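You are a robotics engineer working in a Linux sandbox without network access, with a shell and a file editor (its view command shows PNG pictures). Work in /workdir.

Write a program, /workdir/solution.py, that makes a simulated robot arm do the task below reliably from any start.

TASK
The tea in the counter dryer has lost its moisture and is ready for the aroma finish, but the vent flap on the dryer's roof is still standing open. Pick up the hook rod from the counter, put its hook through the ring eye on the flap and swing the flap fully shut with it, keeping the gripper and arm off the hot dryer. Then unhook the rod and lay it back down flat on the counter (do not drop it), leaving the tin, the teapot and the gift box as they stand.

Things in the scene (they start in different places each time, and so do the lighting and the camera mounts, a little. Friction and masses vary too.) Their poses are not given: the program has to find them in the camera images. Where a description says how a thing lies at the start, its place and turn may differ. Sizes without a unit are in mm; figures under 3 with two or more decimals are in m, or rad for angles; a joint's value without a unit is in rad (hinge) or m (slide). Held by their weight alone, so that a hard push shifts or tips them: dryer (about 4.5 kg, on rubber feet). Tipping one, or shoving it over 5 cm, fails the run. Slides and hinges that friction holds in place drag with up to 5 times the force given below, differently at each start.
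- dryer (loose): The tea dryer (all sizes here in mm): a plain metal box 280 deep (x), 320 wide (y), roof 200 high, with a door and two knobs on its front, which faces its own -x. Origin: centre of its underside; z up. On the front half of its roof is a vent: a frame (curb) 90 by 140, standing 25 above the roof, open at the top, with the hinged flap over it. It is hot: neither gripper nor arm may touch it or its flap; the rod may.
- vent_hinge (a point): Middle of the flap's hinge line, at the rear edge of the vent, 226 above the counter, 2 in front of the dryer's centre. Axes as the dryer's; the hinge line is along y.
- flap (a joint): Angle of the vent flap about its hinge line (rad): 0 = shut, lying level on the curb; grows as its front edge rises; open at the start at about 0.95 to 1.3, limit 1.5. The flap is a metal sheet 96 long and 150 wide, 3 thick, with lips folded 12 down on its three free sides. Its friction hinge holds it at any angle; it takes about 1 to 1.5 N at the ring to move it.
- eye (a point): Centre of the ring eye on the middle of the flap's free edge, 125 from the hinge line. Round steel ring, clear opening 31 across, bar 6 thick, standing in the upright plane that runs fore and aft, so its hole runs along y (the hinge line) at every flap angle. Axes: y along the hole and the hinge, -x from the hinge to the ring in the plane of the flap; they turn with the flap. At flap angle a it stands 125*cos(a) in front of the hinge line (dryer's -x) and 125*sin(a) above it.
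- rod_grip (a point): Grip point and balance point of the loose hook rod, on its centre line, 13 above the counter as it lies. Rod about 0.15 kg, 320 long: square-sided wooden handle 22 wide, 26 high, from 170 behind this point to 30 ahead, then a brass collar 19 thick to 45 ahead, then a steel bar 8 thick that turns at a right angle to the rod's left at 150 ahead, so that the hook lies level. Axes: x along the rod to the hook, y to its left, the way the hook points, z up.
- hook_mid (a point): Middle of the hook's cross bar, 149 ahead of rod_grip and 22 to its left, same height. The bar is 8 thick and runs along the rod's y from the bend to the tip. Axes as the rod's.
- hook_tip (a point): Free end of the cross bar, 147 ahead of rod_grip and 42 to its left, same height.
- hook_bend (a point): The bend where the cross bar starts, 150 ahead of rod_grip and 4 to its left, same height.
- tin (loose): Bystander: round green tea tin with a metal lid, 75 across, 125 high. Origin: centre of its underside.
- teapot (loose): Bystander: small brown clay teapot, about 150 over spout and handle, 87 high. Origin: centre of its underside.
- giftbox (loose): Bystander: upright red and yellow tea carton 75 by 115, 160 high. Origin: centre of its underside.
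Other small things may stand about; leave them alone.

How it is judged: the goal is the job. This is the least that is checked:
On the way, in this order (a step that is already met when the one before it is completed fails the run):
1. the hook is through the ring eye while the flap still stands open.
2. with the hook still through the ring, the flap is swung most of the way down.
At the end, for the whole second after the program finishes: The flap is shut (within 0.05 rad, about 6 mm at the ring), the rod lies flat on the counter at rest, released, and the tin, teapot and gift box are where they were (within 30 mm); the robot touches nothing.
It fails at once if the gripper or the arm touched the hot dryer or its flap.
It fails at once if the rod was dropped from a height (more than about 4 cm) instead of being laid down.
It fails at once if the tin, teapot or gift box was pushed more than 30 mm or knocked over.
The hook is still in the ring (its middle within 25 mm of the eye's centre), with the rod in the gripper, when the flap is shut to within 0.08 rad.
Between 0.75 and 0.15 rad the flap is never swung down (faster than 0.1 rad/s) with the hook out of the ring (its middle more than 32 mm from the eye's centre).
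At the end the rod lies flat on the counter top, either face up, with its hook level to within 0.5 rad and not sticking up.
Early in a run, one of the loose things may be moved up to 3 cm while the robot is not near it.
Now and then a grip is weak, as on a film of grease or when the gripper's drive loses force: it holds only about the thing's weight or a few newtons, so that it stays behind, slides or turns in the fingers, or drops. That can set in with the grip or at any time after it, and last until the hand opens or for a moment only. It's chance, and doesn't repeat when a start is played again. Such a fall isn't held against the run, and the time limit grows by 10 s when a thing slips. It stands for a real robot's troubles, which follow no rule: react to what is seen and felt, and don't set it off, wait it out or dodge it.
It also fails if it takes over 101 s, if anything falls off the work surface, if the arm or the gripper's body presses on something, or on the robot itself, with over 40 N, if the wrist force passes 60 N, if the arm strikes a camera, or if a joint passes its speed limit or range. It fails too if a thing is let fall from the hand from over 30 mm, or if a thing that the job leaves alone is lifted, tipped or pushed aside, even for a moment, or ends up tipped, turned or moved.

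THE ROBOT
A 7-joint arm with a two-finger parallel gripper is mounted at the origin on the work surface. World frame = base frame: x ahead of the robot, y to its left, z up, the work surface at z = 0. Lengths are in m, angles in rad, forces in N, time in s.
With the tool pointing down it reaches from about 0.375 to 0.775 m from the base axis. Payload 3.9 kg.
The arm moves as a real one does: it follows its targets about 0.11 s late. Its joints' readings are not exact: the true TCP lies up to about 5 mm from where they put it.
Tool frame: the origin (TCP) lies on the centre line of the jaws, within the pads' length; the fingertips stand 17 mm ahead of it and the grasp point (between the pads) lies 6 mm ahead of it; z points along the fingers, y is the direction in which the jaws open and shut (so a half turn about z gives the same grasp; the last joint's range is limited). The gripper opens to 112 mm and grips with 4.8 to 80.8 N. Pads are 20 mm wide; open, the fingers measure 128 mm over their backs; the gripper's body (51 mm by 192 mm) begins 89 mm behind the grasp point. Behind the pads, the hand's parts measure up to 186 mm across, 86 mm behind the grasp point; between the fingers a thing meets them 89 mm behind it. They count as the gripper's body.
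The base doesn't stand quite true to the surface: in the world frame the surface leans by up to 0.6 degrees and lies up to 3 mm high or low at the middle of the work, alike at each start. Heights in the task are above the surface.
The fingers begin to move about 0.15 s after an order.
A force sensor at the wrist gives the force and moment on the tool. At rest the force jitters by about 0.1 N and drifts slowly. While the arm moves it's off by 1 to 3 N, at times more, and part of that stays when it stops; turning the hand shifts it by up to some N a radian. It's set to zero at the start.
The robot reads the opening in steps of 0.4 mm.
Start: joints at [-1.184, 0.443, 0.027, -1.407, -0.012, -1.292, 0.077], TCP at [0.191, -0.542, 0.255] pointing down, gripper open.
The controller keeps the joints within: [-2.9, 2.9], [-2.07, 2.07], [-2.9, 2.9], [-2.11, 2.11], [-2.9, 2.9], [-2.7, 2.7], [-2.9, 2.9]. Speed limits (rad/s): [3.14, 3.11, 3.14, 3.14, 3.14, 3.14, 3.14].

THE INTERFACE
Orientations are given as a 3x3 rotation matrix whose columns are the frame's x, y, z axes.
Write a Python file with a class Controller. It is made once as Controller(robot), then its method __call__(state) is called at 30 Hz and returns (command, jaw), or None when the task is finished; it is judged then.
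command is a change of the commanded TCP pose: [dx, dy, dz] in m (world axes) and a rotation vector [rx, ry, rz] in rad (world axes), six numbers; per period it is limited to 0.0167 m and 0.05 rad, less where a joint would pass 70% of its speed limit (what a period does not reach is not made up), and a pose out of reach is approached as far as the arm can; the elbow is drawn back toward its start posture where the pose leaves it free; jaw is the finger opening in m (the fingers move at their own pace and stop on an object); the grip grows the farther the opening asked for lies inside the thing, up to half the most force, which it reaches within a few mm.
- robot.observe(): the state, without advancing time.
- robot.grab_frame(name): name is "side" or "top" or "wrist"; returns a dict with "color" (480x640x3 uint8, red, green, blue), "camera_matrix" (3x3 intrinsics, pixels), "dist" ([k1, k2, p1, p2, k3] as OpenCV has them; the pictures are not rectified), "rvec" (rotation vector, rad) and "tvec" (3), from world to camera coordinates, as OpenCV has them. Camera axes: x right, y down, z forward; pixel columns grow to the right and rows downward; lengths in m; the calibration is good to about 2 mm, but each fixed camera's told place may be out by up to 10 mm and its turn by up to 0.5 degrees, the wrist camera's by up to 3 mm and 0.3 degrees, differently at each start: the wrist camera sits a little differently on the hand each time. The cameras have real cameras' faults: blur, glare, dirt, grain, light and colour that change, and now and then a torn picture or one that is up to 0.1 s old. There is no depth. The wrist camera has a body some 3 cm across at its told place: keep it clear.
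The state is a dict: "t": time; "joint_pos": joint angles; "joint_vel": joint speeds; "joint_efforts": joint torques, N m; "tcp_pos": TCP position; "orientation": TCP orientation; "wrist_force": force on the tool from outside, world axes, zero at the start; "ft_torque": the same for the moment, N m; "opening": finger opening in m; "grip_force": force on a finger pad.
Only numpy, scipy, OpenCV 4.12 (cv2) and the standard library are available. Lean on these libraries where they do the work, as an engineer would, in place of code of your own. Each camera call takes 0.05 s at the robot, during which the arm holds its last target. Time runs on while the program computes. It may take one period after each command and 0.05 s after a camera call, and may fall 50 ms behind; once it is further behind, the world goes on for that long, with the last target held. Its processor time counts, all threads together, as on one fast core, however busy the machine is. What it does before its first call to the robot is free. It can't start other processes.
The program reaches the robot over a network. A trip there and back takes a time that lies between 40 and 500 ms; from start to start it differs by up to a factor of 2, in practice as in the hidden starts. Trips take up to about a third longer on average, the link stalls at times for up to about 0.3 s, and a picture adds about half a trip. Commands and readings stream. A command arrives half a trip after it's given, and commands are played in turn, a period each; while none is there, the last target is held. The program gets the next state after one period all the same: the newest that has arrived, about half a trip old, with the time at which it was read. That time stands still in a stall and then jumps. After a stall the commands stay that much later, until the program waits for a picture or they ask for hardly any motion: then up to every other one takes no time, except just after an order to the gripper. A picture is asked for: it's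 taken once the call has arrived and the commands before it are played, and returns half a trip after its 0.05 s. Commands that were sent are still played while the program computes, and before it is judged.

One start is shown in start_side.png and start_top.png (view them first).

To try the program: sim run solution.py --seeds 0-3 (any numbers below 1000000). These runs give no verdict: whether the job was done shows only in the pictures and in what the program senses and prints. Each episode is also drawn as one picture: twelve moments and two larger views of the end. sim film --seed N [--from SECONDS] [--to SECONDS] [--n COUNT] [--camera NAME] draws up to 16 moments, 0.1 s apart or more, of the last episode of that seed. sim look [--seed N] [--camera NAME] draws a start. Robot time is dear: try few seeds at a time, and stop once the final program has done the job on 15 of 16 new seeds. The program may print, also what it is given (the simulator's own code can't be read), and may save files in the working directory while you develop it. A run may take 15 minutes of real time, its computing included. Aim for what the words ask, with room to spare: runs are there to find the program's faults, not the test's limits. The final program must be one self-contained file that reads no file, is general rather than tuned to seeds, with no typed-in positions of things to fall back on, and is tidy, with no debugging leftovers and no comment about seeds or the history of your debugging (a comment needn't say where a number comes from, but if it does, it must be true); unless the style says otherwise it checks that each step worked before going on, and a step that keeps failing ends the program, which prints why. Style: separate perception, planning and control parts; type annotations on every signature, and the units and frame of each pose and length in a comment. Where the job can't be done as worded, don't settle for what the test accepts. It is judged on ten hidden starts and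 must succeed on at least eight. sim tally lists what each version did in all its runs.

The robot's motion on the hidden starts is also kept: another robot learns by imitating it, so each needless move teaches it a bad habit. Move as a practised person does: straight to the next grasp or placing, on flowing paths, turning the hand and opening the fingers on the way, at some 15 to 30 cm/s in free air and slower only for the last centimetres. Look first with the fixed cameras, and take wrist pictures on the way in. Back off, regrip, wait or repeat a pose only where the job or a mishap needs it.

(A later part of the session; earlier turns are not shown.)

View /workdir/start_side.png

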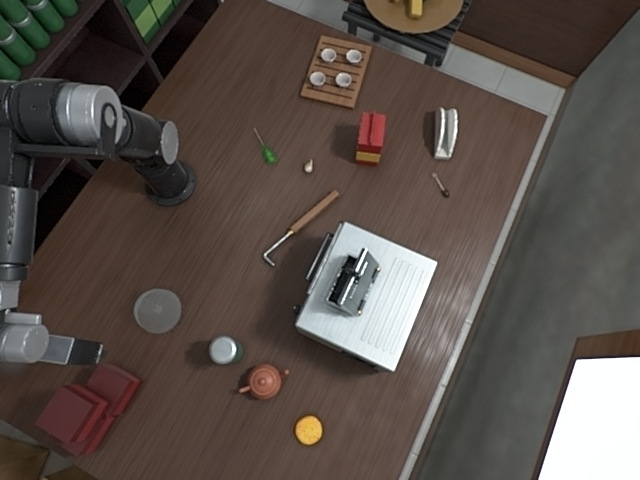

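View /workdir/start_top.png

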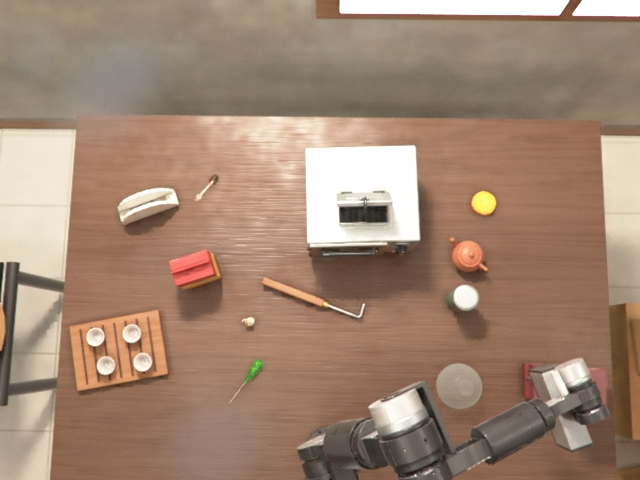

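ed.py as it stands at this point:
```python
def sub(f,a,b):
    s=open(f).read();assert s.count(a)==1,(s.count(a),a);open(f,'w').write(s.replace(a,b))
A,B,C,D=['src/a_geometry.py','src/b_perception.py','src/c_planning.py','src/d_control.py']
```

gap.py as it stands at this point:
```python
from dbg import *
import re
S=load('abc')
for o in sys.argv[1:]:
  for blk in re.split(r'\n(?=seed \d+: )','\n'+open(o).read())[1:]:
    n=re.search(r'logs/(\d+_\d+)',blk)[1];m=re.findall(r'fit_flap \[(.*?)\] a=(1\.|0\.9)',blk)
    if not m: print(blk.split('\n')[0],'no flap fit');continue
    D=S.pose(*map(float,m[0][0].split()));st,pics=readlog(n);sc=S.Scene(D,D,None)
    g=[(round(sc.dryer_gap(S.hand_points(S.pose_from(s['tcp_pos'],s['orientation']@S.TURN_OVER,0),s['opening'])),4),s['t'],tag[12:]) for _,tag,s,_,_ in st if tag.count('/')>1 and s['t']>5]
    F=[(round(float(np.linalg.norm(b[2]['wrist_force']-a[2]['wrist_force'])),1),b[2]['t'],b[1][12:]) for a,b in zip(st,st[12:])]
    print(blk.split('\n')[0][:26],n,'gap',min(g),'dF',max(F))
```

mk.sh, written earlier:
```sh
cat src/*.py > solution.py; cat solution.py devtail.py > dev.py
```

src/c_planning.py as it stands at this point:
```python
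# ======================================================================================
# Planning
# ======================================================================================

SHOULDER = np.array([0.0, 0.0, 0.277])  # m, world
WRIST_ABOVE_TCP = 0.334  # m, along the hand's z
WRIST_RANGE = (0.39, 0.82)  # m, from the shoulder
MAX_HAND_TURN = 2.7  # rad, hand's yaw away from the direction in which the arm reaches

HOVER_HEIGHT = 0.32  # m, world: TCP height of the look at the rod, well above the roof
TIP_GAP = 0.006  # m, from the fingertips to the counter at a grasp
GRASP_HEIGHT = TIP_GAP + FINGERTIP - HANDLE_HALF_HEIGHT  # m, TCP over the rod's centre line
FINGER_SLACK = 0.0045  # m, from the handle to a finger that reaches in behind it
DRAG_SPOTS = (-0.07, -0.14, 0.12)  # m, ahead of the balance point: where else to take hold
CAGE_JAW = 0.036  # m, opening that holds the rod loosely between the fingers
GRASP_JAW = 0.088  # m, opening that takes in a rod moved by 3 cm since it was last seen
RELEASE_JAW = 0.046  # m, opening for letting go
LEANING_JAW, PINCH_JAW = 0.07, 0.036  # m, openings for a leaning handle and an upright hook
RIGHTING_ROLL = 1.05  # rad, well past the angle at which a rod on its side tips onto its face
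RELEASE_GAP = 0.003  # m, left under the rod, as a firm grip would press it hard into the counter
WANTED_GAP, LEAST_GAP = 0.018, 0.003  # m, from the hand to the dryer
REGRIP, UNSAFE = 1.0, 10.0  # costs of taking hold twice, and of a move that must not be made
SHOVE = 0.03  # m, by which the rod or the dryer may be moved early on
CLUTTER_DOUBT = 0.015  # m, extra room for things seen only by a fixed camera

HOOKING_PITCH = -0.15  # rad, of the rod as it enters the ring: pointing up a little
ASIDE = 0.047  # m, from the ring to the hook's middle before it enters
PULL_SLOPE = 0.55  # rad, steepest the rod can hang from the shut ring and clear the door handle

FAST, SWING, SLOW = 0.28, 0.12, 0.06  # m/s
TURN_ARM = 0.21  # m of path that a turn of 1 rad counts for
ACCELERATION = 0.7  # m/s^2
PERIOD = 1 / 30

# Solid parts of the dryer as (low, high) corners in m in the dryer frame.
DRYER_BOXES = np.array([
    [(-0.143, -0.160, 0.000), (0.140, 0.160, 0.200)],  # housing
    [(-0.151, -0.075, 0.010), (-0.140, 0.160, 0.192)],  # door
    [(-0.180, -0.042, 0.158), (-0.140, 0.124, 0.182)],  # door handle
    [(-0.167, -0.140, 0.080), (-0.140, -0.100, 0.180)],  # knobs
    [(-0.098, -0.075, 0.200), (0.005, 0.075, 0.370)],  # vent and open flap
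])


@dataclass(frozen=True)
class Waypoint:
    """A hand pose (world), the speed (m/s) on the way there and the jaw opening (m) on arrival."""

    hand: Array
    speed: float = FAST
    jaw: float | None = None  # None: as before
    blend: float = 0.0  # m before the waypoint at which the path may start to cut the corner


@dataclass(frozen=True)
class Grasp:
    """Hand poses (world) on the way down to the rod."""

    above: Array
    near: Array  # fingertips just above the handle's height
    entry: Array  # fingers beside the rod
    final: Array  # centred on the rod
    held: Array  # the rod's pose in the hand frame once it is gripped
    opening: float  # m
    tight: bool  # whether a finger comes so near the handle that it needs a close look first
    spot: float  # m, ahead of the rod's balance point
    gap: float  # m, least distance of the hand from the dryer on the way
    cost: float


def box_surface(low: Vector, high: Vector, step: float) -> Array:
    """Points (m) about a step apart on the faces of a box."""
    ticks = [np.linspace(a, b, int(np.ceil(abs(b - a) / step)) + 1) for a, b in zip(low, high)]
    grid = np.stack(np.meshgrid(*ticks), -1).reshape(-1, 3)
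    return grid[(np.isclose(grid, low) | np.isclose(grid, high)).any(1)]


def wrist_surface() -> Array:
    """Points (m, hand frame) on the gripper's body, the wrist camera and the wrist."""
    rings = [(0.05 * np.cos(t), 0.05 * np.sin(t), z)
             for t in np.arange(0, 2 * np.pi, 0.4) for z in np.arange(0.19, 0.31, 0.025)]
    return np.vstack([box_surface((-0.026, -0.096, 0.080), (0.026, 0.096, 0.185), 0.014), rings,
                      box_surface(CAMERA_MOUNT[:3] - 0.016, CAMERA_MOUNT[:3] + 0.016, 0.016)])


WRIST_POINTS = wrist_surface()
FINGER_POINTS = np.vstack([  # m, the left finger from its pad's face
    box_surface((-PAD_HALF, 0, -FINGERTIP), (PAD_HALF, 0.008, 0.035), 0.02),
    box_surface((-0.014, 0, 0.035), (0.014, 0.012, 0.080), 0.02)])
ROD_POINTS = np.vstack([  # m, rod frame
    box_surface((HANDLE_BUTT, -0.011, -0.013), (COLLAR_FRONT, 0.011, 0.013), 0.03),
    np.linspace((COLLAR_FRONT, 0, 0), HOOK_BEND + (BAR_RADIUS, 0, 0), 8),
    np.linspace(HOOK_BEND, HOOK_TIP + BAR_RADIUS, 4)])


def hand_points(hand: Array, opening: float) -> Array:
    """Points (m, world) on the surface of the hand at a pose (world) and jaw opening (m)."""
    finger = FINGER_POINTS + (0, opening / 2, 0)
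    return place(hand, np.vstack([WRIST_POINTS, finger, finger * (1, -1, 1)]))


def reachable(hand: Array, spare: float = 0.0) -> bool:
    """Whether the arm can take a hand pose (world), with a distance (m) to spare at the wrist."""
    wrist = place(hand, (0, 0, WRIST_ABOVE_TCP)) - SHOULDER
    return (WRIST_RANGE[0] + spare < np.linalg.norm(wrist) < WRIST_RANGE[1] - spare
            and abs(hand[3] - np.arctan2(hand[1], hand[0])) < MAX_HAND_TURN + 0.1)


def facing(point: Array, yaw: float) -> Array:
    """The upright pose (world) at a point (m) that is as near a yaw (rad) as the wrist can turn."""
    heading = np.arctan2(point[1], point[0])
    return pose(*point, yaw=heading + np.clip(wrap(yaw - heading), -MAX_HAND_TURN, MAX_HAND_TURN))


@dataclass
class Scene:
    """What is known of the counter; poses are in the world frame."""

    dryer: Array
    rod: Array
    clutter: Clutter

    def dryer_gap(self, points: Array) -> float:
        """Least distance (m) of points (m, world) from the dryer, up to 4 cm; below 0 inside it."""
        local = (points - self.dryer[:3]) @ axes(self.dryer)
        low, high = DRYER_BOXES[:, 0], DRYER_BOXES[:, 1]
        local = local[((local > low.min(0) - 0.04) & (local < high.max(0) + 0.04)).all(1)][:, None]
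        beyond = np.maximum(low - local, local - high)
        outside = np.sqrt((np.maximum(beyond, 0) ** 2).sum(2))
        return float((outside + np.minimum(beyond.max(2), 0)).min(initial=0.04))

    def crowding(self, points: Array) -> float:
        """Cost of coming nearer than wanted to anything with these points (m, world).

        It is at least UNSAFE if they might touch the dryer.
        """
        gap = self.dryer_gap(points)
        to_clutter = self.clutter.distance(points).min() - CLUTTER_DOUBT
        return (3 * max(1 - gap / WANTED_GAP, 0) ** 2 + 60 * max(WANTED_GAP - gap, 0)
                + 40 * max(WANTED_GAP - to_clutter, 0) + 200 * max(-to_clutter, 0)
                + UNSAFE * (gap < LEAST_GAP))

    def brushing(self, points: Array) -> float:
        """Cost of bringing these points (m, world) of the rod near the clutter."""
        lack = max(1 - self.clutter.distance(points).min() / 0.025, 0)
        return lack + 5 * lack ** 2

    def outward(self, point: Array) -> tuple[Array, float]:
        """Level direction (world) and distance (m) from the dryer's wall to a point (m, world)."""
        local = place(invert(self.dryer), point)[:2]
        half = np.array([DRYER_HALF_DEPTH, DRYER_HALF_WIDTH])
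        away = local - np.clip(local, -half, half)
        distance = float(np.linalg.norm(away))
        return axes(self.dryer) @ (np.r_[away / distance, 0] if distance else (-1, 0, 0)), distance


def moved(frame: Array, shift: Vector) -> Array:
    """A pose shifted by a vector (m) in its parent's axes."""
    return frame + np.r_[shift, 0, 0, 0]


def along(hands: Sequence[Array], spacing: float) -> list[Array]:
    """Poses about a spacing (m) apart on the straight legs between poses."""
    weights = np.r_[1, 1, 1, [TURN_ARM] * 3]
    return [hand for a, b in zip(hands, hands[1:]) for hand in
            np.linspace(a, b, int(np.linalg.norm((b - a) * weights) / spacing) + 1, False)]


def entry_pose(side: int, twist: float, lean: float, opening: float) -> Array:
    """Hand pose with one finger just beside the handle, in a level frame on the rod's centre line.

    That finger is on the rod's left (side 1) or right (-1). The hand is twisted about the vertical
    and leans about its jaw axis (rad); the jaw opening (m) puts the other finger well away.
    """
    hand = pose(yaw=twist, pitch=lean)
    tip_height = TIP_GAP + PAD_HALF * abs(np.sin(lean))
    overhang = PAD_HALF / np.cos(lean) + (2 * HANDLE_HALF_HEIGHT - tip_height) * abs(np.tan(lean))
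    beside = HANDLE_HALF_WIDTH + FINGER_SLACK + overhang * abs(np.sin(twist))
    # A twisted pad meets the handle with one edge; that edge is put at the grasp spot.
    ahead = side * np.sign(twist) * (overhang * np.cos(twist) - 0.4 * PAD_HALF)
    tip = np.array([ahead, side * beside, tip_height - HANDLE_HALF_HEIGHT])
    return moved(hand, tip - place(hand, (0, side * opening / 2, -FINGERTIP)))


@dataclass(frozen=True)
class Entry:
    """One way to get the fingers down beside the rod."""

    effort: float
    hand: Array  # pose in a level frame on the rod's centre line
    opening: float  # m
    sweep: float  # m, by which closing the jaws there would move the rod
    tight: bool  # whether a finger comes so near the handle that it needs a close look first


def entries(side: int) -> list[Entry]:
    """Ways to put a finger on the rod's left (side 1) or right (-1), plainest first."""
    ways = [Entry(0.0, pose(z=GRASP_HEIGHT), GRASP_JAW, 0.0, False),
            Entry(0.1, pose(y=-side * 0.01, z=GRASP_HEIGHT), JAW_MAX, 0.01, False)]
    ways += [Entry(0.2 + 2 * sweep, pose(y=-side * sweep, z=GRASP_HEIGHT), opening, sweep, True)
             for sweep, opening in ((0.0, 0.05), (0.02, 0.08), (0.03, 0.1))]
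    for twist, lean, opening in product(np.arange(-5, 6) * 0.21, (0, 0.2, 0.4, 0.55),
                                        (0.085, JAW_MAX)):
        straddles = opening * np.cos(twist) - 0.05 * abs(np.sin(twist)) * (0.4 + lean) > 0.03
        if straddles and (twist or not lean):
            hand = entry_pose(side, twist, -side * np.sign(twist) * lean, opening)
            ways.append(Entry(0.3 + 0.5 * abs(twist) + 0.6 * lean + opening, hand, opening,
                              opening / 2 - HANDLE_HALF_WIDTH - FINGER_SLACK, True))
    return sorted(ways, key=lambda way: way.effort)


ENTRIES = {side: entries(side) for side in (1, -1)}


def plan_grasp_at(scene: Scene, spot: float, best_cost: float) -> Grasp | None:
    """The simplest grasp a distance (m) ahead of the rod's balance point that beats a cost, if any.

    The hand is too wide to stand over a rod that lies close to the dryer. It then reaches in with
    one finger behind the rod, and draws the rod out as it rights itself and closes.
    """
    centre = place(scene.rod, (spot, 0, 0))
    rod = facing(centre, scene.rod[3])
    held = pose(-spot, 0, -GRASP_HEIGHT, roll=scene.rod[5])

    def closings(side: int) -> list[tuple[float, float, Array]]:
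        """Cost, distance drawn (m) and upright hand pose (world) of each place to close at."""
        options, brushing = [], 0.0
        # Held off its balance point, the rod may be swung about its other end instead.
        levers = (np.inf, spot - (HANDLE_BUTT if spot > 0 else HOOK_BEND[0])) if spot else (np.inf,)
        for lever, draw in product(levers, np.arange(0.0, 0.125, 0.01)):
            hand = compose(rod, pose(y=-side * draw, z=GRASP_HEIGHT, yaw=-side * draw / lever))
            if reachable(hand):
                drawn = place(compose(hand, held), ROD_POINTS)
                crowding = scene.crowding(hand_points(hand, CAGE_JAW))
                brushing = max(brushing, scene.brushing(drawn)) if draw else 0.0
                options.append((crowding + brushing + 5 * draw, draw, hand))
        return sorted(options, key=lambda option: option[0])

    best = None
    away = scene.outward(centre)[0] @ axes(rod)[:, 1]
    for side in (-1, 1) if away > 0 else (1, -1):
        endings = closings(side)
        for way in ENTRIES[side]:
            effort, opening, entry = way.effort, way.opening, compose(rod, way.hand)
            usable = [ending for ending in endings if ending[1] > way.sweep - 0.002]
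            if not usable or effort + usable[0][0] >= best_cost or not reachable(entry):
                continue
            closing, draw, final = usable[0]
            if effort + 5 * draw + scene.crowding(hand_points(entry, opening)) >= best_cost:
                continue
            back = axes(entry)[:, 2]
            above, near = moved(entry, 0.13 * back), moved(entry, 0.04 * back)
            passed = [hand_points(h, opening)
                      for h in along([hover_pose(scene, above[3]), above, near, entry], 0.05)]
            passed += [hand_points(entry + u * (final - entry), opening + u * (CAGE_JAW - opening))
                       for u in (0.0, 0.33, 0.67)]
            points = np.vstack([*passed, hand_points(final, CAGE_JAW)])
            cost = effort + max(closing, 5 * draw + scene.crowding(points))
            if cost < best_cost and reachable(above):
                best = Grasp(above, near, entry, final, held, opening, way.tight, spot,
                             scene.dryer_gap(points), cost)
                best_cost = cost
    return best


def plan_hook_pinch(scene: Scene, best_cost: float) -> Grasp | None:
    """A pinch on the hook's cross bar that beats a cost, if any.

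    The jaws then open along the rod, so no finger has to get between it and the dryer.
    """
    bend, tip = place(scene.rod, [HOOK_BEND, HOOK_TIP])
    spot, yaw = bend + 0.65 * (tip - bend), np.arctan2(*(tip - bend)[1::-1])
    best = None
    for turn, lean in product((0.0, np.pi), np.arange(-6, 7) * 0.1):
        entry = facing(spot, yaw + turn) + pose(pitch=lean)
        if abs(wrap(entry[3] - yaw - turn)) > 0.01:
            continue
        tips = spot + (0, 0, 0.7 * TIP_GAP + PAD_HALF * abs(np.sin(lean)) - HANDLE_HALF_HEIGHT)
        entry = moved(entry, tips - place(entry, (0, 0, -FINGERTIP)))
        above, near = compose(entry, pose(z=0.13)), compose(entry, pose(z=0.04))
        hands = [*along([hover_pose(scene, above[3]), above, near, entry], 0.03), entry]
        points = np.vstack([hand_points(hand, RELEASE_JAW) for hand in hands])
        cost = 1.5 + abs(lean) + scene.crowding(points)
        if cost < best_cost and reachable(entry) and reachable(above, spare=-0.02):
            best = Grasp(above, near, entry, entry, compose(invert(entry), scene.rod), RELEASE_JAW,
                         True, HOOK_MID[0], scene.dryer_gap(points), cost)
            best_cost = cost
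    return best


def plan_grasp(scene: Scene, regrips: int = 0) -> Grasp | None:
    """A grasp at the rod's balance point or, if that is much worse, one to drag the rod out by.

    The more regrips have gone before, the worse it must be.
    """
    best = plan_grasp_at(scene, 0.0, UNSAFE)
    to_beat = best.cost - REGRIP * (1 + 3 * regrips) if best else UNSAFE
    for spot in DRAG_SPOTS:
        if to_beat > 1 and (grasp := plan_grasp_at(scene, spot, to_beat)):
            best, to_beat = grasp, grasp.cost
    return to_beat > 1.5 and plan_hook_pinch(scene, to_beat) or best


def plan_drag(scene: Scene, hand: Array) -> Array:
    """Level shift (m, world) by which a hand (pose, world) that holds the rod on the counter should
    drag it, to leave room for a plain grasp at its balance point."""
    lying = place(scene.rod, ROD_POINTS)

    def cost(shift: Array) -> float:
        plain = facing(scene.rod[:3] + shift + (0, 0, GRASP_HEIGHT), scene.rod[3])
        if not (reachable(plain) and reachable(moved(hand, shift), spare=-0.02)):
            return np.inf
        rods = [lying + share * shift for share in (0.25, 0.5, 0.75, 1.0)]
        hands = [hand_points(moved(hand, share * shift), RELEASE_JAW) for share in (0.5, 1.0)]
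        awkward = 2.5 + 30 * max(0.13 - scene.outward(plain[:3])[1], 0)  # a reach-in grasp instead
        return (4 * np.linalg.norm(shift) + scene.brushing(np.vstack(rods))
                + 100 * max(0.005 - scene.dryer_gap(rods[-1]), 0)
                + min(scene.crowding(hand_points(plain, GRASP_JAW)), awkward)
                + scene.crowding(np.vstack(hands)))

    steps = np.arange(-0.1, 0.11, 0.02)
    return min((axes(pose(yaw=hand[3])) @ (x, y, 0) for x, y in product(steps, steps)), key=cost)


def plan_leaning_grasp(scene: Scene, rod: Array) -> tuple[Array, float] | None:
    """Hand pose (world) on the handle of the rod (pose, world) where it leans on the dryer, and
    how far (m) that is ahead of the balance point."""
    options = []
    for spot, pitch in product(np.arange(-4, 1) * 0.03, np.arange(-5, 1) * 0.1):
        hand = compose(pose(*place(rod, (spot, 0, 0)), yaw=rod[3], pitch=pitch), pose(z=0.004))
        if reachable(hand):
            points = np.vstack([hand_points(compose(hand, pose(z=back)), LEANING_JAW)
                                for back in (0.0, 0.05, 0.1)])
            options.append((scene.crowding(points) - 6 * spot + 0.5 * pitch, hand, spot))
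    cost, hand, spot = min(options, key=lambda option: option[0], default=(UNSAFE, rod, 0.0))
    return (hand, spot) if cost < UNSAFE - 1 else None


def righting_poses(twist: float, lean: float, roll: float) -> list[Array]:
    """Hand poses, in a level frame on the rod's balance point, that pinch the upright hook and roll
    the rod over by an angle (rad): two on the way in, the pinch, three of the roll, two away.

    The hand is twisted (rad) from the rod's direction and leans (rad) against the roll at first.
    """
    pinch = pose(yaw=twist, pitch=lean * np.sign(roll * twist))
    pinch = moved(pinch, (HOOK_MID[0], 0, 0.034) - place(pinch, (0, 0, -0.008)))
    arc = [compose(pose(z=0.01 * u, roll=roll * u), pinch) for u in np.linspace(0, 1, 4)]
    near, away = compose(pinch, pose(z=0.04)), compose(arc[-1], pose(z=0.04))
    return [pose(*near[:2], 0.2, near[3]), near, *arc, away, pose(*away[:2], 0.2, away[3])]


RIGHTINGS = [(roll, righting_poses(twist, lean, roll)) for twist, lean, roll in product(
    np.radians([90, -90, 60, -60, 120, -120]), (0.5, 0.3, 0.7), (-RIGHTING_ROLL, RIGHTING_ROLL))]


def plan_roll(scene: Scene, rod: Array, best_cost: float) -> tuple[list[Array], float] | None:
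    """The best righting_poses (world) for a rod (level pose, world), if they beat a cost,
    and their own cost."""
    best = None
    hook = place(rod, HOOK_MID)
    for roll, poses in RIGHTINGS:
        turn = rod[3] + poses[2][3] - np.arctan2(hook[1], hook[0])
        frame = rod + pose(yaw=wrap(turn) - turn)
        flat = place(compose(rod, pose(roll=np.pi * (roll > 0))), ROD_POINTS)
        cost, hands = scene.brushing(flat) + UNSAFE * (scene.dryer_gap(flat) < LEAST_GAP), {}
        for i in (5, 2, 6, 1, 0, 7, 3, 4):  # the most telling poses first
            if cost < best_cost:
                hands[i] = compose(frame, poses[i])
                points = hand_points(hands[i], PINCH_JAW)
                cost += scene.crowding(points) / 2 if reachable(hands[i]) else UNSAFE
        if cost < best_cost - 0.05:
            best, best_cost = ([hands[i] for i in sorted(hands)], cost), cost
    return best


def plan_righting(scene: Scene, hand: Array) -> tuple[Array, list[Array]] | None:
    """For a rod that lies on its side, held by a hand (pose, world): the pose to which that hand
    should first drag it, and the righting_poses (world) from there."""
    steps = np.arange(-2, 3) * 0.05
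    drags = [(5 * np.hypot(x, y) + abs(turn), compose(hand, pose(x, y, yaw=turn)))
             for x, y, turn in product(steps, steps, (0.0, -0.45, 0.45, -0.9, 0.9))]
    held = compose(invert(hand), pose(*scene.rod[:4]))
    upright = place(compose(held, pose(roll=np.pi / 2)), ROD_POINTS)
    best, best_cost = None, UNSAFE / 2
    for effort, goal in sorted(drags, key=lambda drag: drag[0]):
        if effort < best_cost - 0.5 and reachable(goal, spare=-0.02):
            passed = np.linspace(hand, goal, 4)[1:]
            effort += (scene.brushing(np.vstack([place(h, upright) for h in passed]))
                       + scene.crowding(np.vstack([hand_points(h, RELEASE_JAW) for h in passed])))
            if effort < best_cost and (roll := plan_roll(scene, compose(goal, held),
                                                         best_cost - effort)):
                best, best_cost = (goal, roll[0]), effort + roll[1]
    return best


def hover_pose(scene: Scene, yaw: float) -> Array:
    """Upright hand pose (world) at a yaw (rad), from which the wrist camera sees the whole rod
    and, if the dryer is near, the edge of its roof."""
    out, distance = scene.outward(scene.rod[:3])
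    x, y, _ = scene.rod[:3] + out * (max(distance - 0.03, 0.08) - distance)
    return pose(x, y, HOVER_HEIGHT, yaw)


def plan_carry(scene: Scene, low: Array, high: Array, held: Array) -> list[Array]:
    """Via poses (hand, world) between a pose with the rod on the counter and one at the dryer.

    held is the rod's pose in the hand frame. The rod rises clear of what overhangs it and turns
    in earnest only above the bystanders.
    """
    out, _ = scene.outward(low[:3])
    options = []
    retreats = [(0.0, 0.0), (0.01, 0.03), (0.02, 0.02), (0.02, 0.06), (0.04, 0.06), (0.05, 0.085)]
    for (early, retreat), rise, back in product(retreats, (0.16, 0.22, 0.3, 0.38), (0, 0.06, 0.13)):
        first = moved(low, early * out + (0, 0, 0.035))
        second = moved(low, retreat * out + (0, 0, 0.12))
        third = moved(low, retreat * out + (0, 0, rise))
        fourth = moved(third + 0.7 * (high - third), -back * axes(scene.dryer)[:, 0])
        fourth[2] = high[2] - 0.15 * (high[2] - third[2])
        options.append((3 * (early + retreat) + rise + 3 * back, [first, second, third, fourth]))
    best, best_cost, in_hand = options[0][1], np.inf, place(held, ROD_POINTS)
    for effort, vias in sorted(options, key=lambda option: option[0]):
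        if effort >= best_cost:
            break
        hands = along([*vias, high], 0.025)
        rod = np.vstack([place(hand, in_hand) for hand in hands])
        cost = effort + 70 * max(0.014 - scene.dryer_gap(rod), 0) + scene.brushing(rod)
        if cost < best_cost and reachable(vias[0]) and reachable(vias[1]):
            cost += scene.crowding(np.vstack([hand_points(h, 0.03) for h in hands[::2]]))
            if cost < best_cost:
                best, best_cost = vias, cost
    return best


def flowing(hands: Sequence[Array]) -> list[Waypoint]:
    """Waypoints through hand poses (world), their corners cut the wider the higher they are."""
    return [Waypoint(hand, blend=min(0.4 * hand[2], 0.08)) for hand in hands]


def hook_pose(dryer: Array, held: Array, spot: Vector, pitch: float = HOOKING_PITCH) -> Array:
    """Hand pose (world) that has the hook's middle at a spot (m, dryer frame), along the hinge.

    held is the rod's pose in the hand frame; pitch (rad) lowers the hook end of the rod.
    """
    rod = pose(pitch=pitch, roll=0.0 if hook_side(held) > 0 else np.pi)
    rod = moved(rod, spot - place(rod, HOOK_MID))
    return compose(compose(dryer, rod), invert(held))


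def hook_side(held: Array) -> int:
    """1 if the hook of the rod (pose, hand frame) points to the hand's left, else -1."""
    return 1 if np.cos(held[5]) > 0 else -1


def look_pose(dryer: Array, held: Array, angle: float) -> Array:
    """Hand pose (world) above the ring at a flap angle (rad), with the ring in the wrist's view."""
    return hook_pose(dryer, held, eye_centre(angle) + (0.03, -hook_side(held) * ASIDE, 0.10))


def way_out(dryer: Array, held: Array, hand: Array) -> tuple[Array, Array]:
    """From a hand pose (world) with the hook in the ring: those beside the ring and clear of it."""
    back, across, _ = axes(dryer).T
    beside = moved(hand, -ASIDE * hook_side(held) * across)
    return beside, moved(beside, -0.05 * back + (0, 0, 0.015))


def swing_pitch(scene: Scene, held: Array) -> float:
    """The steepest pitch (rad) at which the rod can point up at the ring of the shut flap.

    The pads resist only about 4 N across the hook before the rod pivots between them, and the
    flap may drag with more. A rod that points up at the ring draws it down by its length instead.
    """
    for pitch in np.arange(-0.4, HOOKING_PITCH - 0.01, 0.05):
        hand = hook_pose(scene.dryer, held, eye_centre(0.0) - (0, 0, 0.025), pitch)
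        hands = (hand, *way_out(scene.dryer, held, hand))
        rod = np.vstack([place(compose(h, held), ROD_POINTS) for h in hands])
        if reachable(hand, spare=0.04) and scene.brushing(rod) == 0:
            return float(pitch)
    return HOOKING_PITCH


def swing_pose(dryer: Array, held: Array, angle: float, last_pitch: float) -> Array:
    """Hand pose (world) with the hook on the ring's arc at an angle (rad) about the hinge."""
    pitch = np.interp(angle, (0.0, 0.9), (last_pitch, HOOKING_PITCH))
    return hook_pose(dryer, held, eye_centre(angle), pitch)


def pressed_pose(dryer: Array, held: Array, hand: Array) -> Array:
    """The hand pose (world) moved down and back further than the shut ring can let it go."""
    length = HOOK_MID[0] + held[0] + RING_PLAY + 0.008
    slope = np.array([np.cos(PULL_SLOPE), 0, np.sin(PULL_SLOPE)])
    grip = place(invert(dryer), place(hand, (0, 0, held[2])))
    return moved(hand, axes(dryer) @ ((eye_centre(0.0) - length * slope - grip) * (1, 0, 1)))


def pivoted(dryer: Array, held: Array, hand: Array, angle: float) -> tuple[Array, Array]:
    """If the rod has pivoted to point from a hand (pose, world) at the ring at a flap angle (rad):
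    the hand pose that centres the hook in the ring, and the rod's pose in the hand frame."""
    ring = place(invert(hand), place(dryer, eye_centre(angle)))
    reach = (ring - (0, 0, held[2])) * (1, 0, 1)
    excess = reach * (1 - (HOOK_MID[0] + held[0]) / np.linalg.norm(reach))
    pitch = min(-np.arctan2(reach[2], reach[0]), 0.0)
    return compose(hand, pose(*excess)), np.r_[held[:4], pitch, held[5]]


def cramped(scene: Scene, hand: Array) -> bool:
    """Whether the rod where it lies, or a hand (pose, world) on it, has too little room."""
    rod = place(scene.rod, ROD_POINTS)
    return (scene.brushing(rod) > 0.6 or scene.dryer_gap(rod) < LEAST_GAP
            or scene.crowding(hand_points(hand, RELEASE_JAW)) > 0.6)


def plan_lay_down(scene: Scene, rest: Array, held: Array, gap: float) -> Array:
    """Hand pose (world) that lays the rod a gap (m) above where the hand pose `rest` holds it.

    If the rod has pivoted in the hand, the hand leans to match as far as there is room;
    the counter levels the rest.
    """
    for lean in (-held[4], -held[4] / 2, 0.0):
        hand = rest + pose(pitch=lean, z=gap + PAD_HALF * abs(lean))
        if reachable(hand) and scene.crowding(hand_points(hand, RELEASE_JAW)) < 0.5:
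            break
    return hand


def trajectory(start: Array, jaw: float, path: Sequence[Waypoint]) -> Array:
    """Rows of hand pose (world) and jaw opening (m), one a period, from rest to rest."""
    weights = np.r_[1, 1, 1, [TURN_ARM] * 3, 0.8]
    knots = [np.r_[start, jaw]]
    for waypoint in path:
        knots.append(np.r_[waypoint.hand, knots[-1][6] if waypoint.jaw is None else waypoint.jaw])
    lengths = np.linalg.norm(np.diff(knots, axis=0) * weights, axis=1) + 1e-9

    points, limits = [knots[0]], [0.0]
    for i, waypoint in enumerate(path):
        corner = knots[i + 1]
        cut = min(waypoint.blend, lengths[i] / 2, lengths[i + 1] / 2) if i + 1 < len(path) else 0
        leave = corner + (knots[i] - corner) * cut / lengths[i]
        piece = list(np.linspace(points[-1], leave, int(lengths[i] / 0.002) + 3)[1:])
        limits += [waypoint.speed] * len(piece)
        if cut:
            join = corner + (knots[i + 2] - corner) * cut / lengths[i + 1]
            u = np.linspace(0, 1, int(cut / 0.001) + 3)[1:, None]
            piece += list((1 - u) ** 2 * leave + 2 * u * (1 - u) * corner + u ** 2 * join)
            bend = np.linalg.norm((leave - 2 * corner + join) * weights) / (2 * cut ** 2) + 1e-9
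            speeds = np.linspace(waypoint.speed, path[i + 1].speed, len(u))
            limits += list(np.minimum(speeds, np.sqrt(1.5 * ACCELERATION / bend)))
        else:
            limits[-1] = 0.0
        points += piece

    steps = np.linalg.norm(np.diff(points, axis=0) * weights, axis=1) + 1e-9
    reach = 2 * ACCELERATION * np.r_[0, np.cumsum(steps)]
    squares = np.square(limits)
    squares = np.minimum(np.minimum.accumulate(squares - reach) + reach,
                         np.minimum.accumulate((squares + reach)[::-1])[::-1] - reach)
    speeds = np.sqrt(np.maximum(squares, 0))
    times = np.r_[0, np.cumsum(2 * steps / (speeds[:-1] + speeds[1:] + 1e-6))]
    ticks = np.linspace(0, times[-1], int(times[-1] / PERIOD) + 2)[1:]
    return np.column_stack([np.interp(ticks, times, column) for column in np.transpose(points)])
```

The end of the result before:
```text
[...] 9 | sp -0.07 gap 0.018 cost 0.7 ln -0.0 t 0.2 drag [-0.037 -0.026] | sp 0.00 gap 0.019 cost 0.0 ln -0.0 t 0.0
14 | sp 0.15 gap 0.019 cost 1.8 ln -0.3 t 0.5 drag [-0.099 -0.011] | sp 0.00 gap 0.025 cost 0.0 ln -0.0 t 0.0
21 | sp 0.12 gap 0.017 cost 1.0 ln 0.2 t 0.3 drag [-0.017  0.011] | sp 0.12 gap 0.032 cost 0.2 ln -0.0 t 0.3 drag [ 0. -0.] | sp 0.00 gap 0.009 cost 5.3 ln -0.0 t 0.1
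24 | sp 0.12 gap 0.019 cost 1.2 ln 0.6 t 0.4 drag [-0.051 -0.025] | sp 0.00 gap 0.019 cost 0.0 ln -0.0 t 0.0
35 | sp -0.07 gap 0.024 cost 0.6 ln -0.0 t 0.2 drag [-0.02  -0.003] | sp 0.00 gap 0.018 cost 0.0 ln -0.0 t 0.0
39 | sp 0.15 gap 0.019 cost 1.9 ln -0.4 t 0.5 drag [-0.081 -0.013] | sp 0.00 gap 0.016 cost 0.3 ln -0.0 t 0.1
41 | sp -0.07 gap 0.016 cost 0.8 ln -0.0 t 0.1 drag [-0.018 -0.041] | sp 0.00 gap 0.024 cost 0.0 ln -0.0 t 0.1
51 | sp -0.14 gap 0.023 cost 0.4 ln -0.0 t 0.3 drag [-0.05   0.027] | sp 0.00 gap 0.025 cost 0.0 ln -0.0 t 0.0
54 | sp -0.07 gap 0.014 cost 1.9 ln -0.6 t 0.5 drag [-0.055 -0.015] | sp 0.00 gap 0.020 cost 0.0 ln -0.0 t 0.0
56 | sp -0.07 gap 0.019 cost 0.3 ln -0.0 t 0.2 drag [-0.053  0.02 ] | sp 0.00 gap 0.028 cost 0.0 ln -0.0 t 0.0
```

```bash
cd /workdir && python3 - <<'E'
from ed import *
sub(C,"    return to_beat > 1.5 and plan_hook_pinch(scene, to_beat) or best\n","    pinch = plan_hook_pinch(scene, to_beat) if to_beat > PINCH else None\n    return pinch or best\n")
sub(C,"cost = 1.5 + abs(lean) +","cost = PINCH + abs(lean) +")
sub(C,"SHOVE = ","PINCH = 1.5  # cost of taking hold by the hook\nSHOVE = ")
E
sh mk.sh; awk 'length>100' solution.py
(cat dev.py; cat <<'E'

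_call=Controller.__call__
def _inj(s,st):
    k=getattr(s,'k',0);g=s.steps;n=[]
    while g is not None and getattr(g,'gi_frame',None): n.append(g.gi_code.co_name);g=g.gi_yieldfrom
    if 0<k<9 or k==0 and 'swing' in n and st['tcp_pos'][2]<.27: s.k=k+1;st=dict(st,grip_force=10.)
    return _call(s,st)
Controller.__call__=_inj
E
) > dev_e.py; sim run dev_e.py --seeds 62 --film > o62.txt & for s in 204 205 24; do sim run dev.py --seeds $s --film > o$s.txt & done; wait; cat o204.txt o205.txt o24.txt o62.txt| grep -vE 'find_dryer|fit_dryer'; python3 gap.py o204.txt o205.txt o24.txt o62.txt; sim tally | tail -3
```

```text
seed 204: ran (27.33 s, 0.97 s of it while the program computed)
  peaks (forces smoothed over 0.04 s; joint_speed as a share of its limit): {'wrist_N': 6.4, 'joint_speed': 0.48}
  printed:
    logs/27_30154.pk
      find_rod 0.99
      fit_lying_rod [ 0.4894 -0.0667  0.013  -0.307 ] 0.94
      plan_grasp gap 0.031 spot 0.0 tight False w 0.088 entry [-0. -0.] final [0. 0.]
      dryer shift False [0. 0.] 4.3417
      camera_error [ 0.001  -0.0011  0.0005]
      find_rod 1.00
      fit_lying_rod [ 0.4818 -0.0572  0.0132 -0.3095] 0.97
      plan_grasp gap 0.033 spot 0.0 tight False w 0.088 entry [-0. -0.] final [0. 0.]
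      rod_shift 0.0095 26
    Poor grip at 8.7 s: taking hold again.
      plan_grasp gap 0.033 spot 0.0 tight False w 0.088 entry [ 0. -0.] final [0. 0.]
      find_rod 0.65
      close look [ 0.0084 -0.003  -0.0001]
      rod_shift 0.0018 22
      rod_shift 0.0000 17
      fit_flap [ 0.7326  0.1713 -0.0001 -0.1696] a=1.146 0.68
      swing True drag 3.2 delay 0.42 t 20.1
      rod_shift 0.0003 7
      fit_flap [ 0.728   0.171  -0.0001 -0.1679] a=0.066 0.84
      plan_lay_down held [ 0.0018  0.     -0.0104  0.     -0.0339  0.    ] lean 0.03
    Done: the flap is shut and the rod lies on the counter.
seed 204 drawn, picture: /workdir/pics/film_42_204.png
1 run
seed 205: ran (35.58 s, 1.88 s of it while the program computed)
  peaks (forces smoothed over 0.04 s; joint_speed as a share of its limit): {'wrist_N': 4.05, 'joint_speed': 0.5}
  printed:
    logs/25_30149.pk
      find_rod 0.88
      fit_lying_rod [ 0.572  -0.0861  0.013   1.2882] 0.83
      plan_grasp gap 0.025 spot 0.149 tight True w 0.046 entry [-1.492 -0.3  ] final [0.1477 0.0337]
      dryer shift True [-0.0081  0.0237] 5.175
      camera_error [-0.002  -0.0019 -0.0004]
      find_rod 0.47
      fit_lying_rod [ 0.5723 -0.0928  0.0132  1.2594] 0.75
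      plan_grasp gap 0.020 spot 0.149 tight True w 0.046 entry [-1.492 -0.4  ] final [0.1475 0.0353]
      find_rod 1.00
      close look [-0.0098  0.0031 -0.0023]
      plan_grasp gap 0.023 spot 0.149 tight True w 0.046 entry [-1.492 -0.4  ] final [0.1475 0.0353]
      find_rod 0.99
      close look [-0.0001 -0.0005  0.0006]
      plan_drag [-0.0938  0.0399  0.    ]
      plan_grasp gap 0.019 spot 0.0 tight False w 0.112 entry [-0. -0.] final [-0.    0.01]
      find_rod 0.64
      close look [0.0041 0.0006 0.0004]
      rod_shift 0.0005 22
      rod_shift 0.0000 17
      fit_flap [ 0.7481 -0.1388  0.0008 -0.1949] a=1.115 0.63
      swing True drag 3.4 delay 0.74 t 27.3
      rod_shift 0.0005 23
      fit_flap [ 0.7481 -0.1311  0.0009 -0.1859] a=0.066 0.82
      plan_lay_down held [ 0.0005  0.     -0.0098  0.     -0.0253 -0.    ] lean 0.02
    Done: the flap is shut and the rod lies on the counter.
seed 205 drawn, picture: /workdir/pics/film_43_205.png
1 run
seed 24: ran (32.77 s, 1.36 s of it while the program computed)
  peaks (forces smoothed over 0.04 s; joint_speed as a share of its limit): {'wrist_N': 5.88, 'joint_speed': 0.69}
  printed:
    logs/28_30147.pk
      find_rod 0.95
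      fit_lying_rod [ 0.5217  0.0027  0.013  -1.612 ] 0.93
      plan_grasp gap 0.019 spot 0.12 tight True w 0.112 entry [-0.21  0.55] final [ 0.12 -0.07]
      dryer shift False [0. 0.] 4.5
      camera_error [-0.0025 -0.0029  0.    ]
      find_rod 0.96
      fit_lying_rod [ 0.5592 -0.0125  0.0107 -1.621 ] 0.90
      plan_grasp gap 0.005 spot 0.149 tight True w 0.046 entry [ 1.6496 -0.5   ] final [0.1487 0.0206]
      find_rod 0.47
      close look [-0.0014 -0.0038 -0.0013]
      plan_drag [-0.0988 -0.0428  0.    ]
      plan_grasp gap 0.023 spot 0.0 tight True w 0.080 entry [ 0. -0.] final [ 0.   -0.02]
      find_rod 0.31
      close look [ 0.0035 -0.001   0.0003]
      rod_shift -0.0045 30
      rod_shift 0.0003 20
      fit_flap [ 0.7246  0.0347 -0.0036 -0.0034] a=1.103 0.65
      swing True drag 2.9 delay 0.44 t 24.8
      rod_shift 0.0003 42
      fit_flap [ 0.7223  0.0269 -0.0037  0.006 ] a=-0.003 0.63
      plan_lay_down held [-0.0045  0.     -0.01    0.     -0.0574  0.    ] lean 0.04
    Done: the flap is shut and the rod lies on the counter.
seed 24 drawn, picture: /workdir/pics/film_40_24.png
1 run
seed 62: ran (42.18 s, 1.27 s of it while the program computed)
  peaks (forces smoothed over 0.04 s; joint_speed as a share of its limit): {'wrist_N': 12.69, 'joint_speed': 0.37}
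  printed:
    logs/26_30151.pk
      find_rod 0.98
      fit_lying_rod [ 0.4442  0.0365  0.013  -0.2659] 0.94
      plan_grasp gap 0.029 spot 0.0 tight False w 0.088 entry [-0. -0.] final [0. 0.]
      dryer shift False [0. 0.] 4.6333
      camera_error [ 0.0018 -0.0011 -0.    ]
      find_rod 1.00
      fit_lying_rod [ 0.4415  0.0425  0.0133 -0.2726] 0.96
      plan_grasp gap 0.033 spot 0.0 tight False w 0.088 entry [ 0. -0.] final [0. 0.]
      find_rod 0.63
      close look [-0.0002 -0.0013  0.0005]
      dryer shift False [0. 0.] 7.8333
      rod_shift 0.0005 15
      rod_shift -0.0002 15
      fit_flap [ 0.7624 -0.0392  0.0005 -0.1377] a=1.059 0.60
      fit_flap [ 0.7526 -0.0401  0.0004 -0.127 ] a=0.392 0.74
      swing False drag 5.6 delay 0.54 t 16.8
    Setback at 18.4 s: the flap was not felt to reach its stop.
      plan_lay_down held [ 0.0005  0.     -0.0105  0.     -0.25    0.    ] lean 0.25
      plan_grasp gap 0.040 spot 0.0 tight False w 0.088 entry [-0.      0.0027] final [0. 0.]
      find_rod 1.00
      fit_lying_rod [ 0.4398  0.042   0.0147 -0.2166] 0.96
      plan_grasp gap 0.040 spot 0.0 tight False w 0.088 entry [ 0. -0.] final [0. 0.]
      rod_shift 0.0015 9
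      rod_shift -0.0002 19
      fit_flap [ 0.7625 -0.0387  0.0014 -0.1384] a=0.181 0.75
      swing True drag 5.6 delay 0.54 t 35.3
      rod_shift 0.0003 24
      fit_flap [ 0.7527 -0.0399  0.0013 -0.1284] a=0.036 0.68
      plan_lay_down held [ 0.0015  0.     -0.0103  0.     -0.2195  0.    ] lean 0.22
    Done: the flap is shut and the rod lies on the counter.
seed 62 drawn, picture: /workdir/pics/film_41_62.png
1 run
seed 204: ran (27.33 s, 0. 27_30154 gap (0.0219, 11.3167, 'pick_up/close_on_rod/follow') dF (10.6, 13.225, 'shut_flap/follow')
seed 205: ran (35.58 s, 1. 25_30149 gap (0.0126, 17.175, 'pick_up/close_on_rod/follow') dF (6.5, 28.375, 'shut_flap/unhook/follow')
seed 24: ran (32.77 s, 1.3 28_30147 gap (0.0029, 10.0917, 'pick_up/close_on_rod/wait') dF (10.7, 17.5917, 'shut_flap/follow')
seed 62: ran (42.18 s, 1.2 26_30151 gap (0.0132, 21.0833, 'pick_up/follow') dF (13.6, 17.9833, 'shut_flap/unhook/follow')
version 22, dev.py: 3 runs, on seeds 24,204-205; peak wrist force 6 N, highest fall 1 mm, largest shift of a thing to be left alone 0 mm
version 23, dev_e.py: 1 runs, on seeds 62; peak wrist force 13 N, highest fall 4 mm, largest shift of a thing to be left alone 0 mm
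The program as it stands hasn't run.
```

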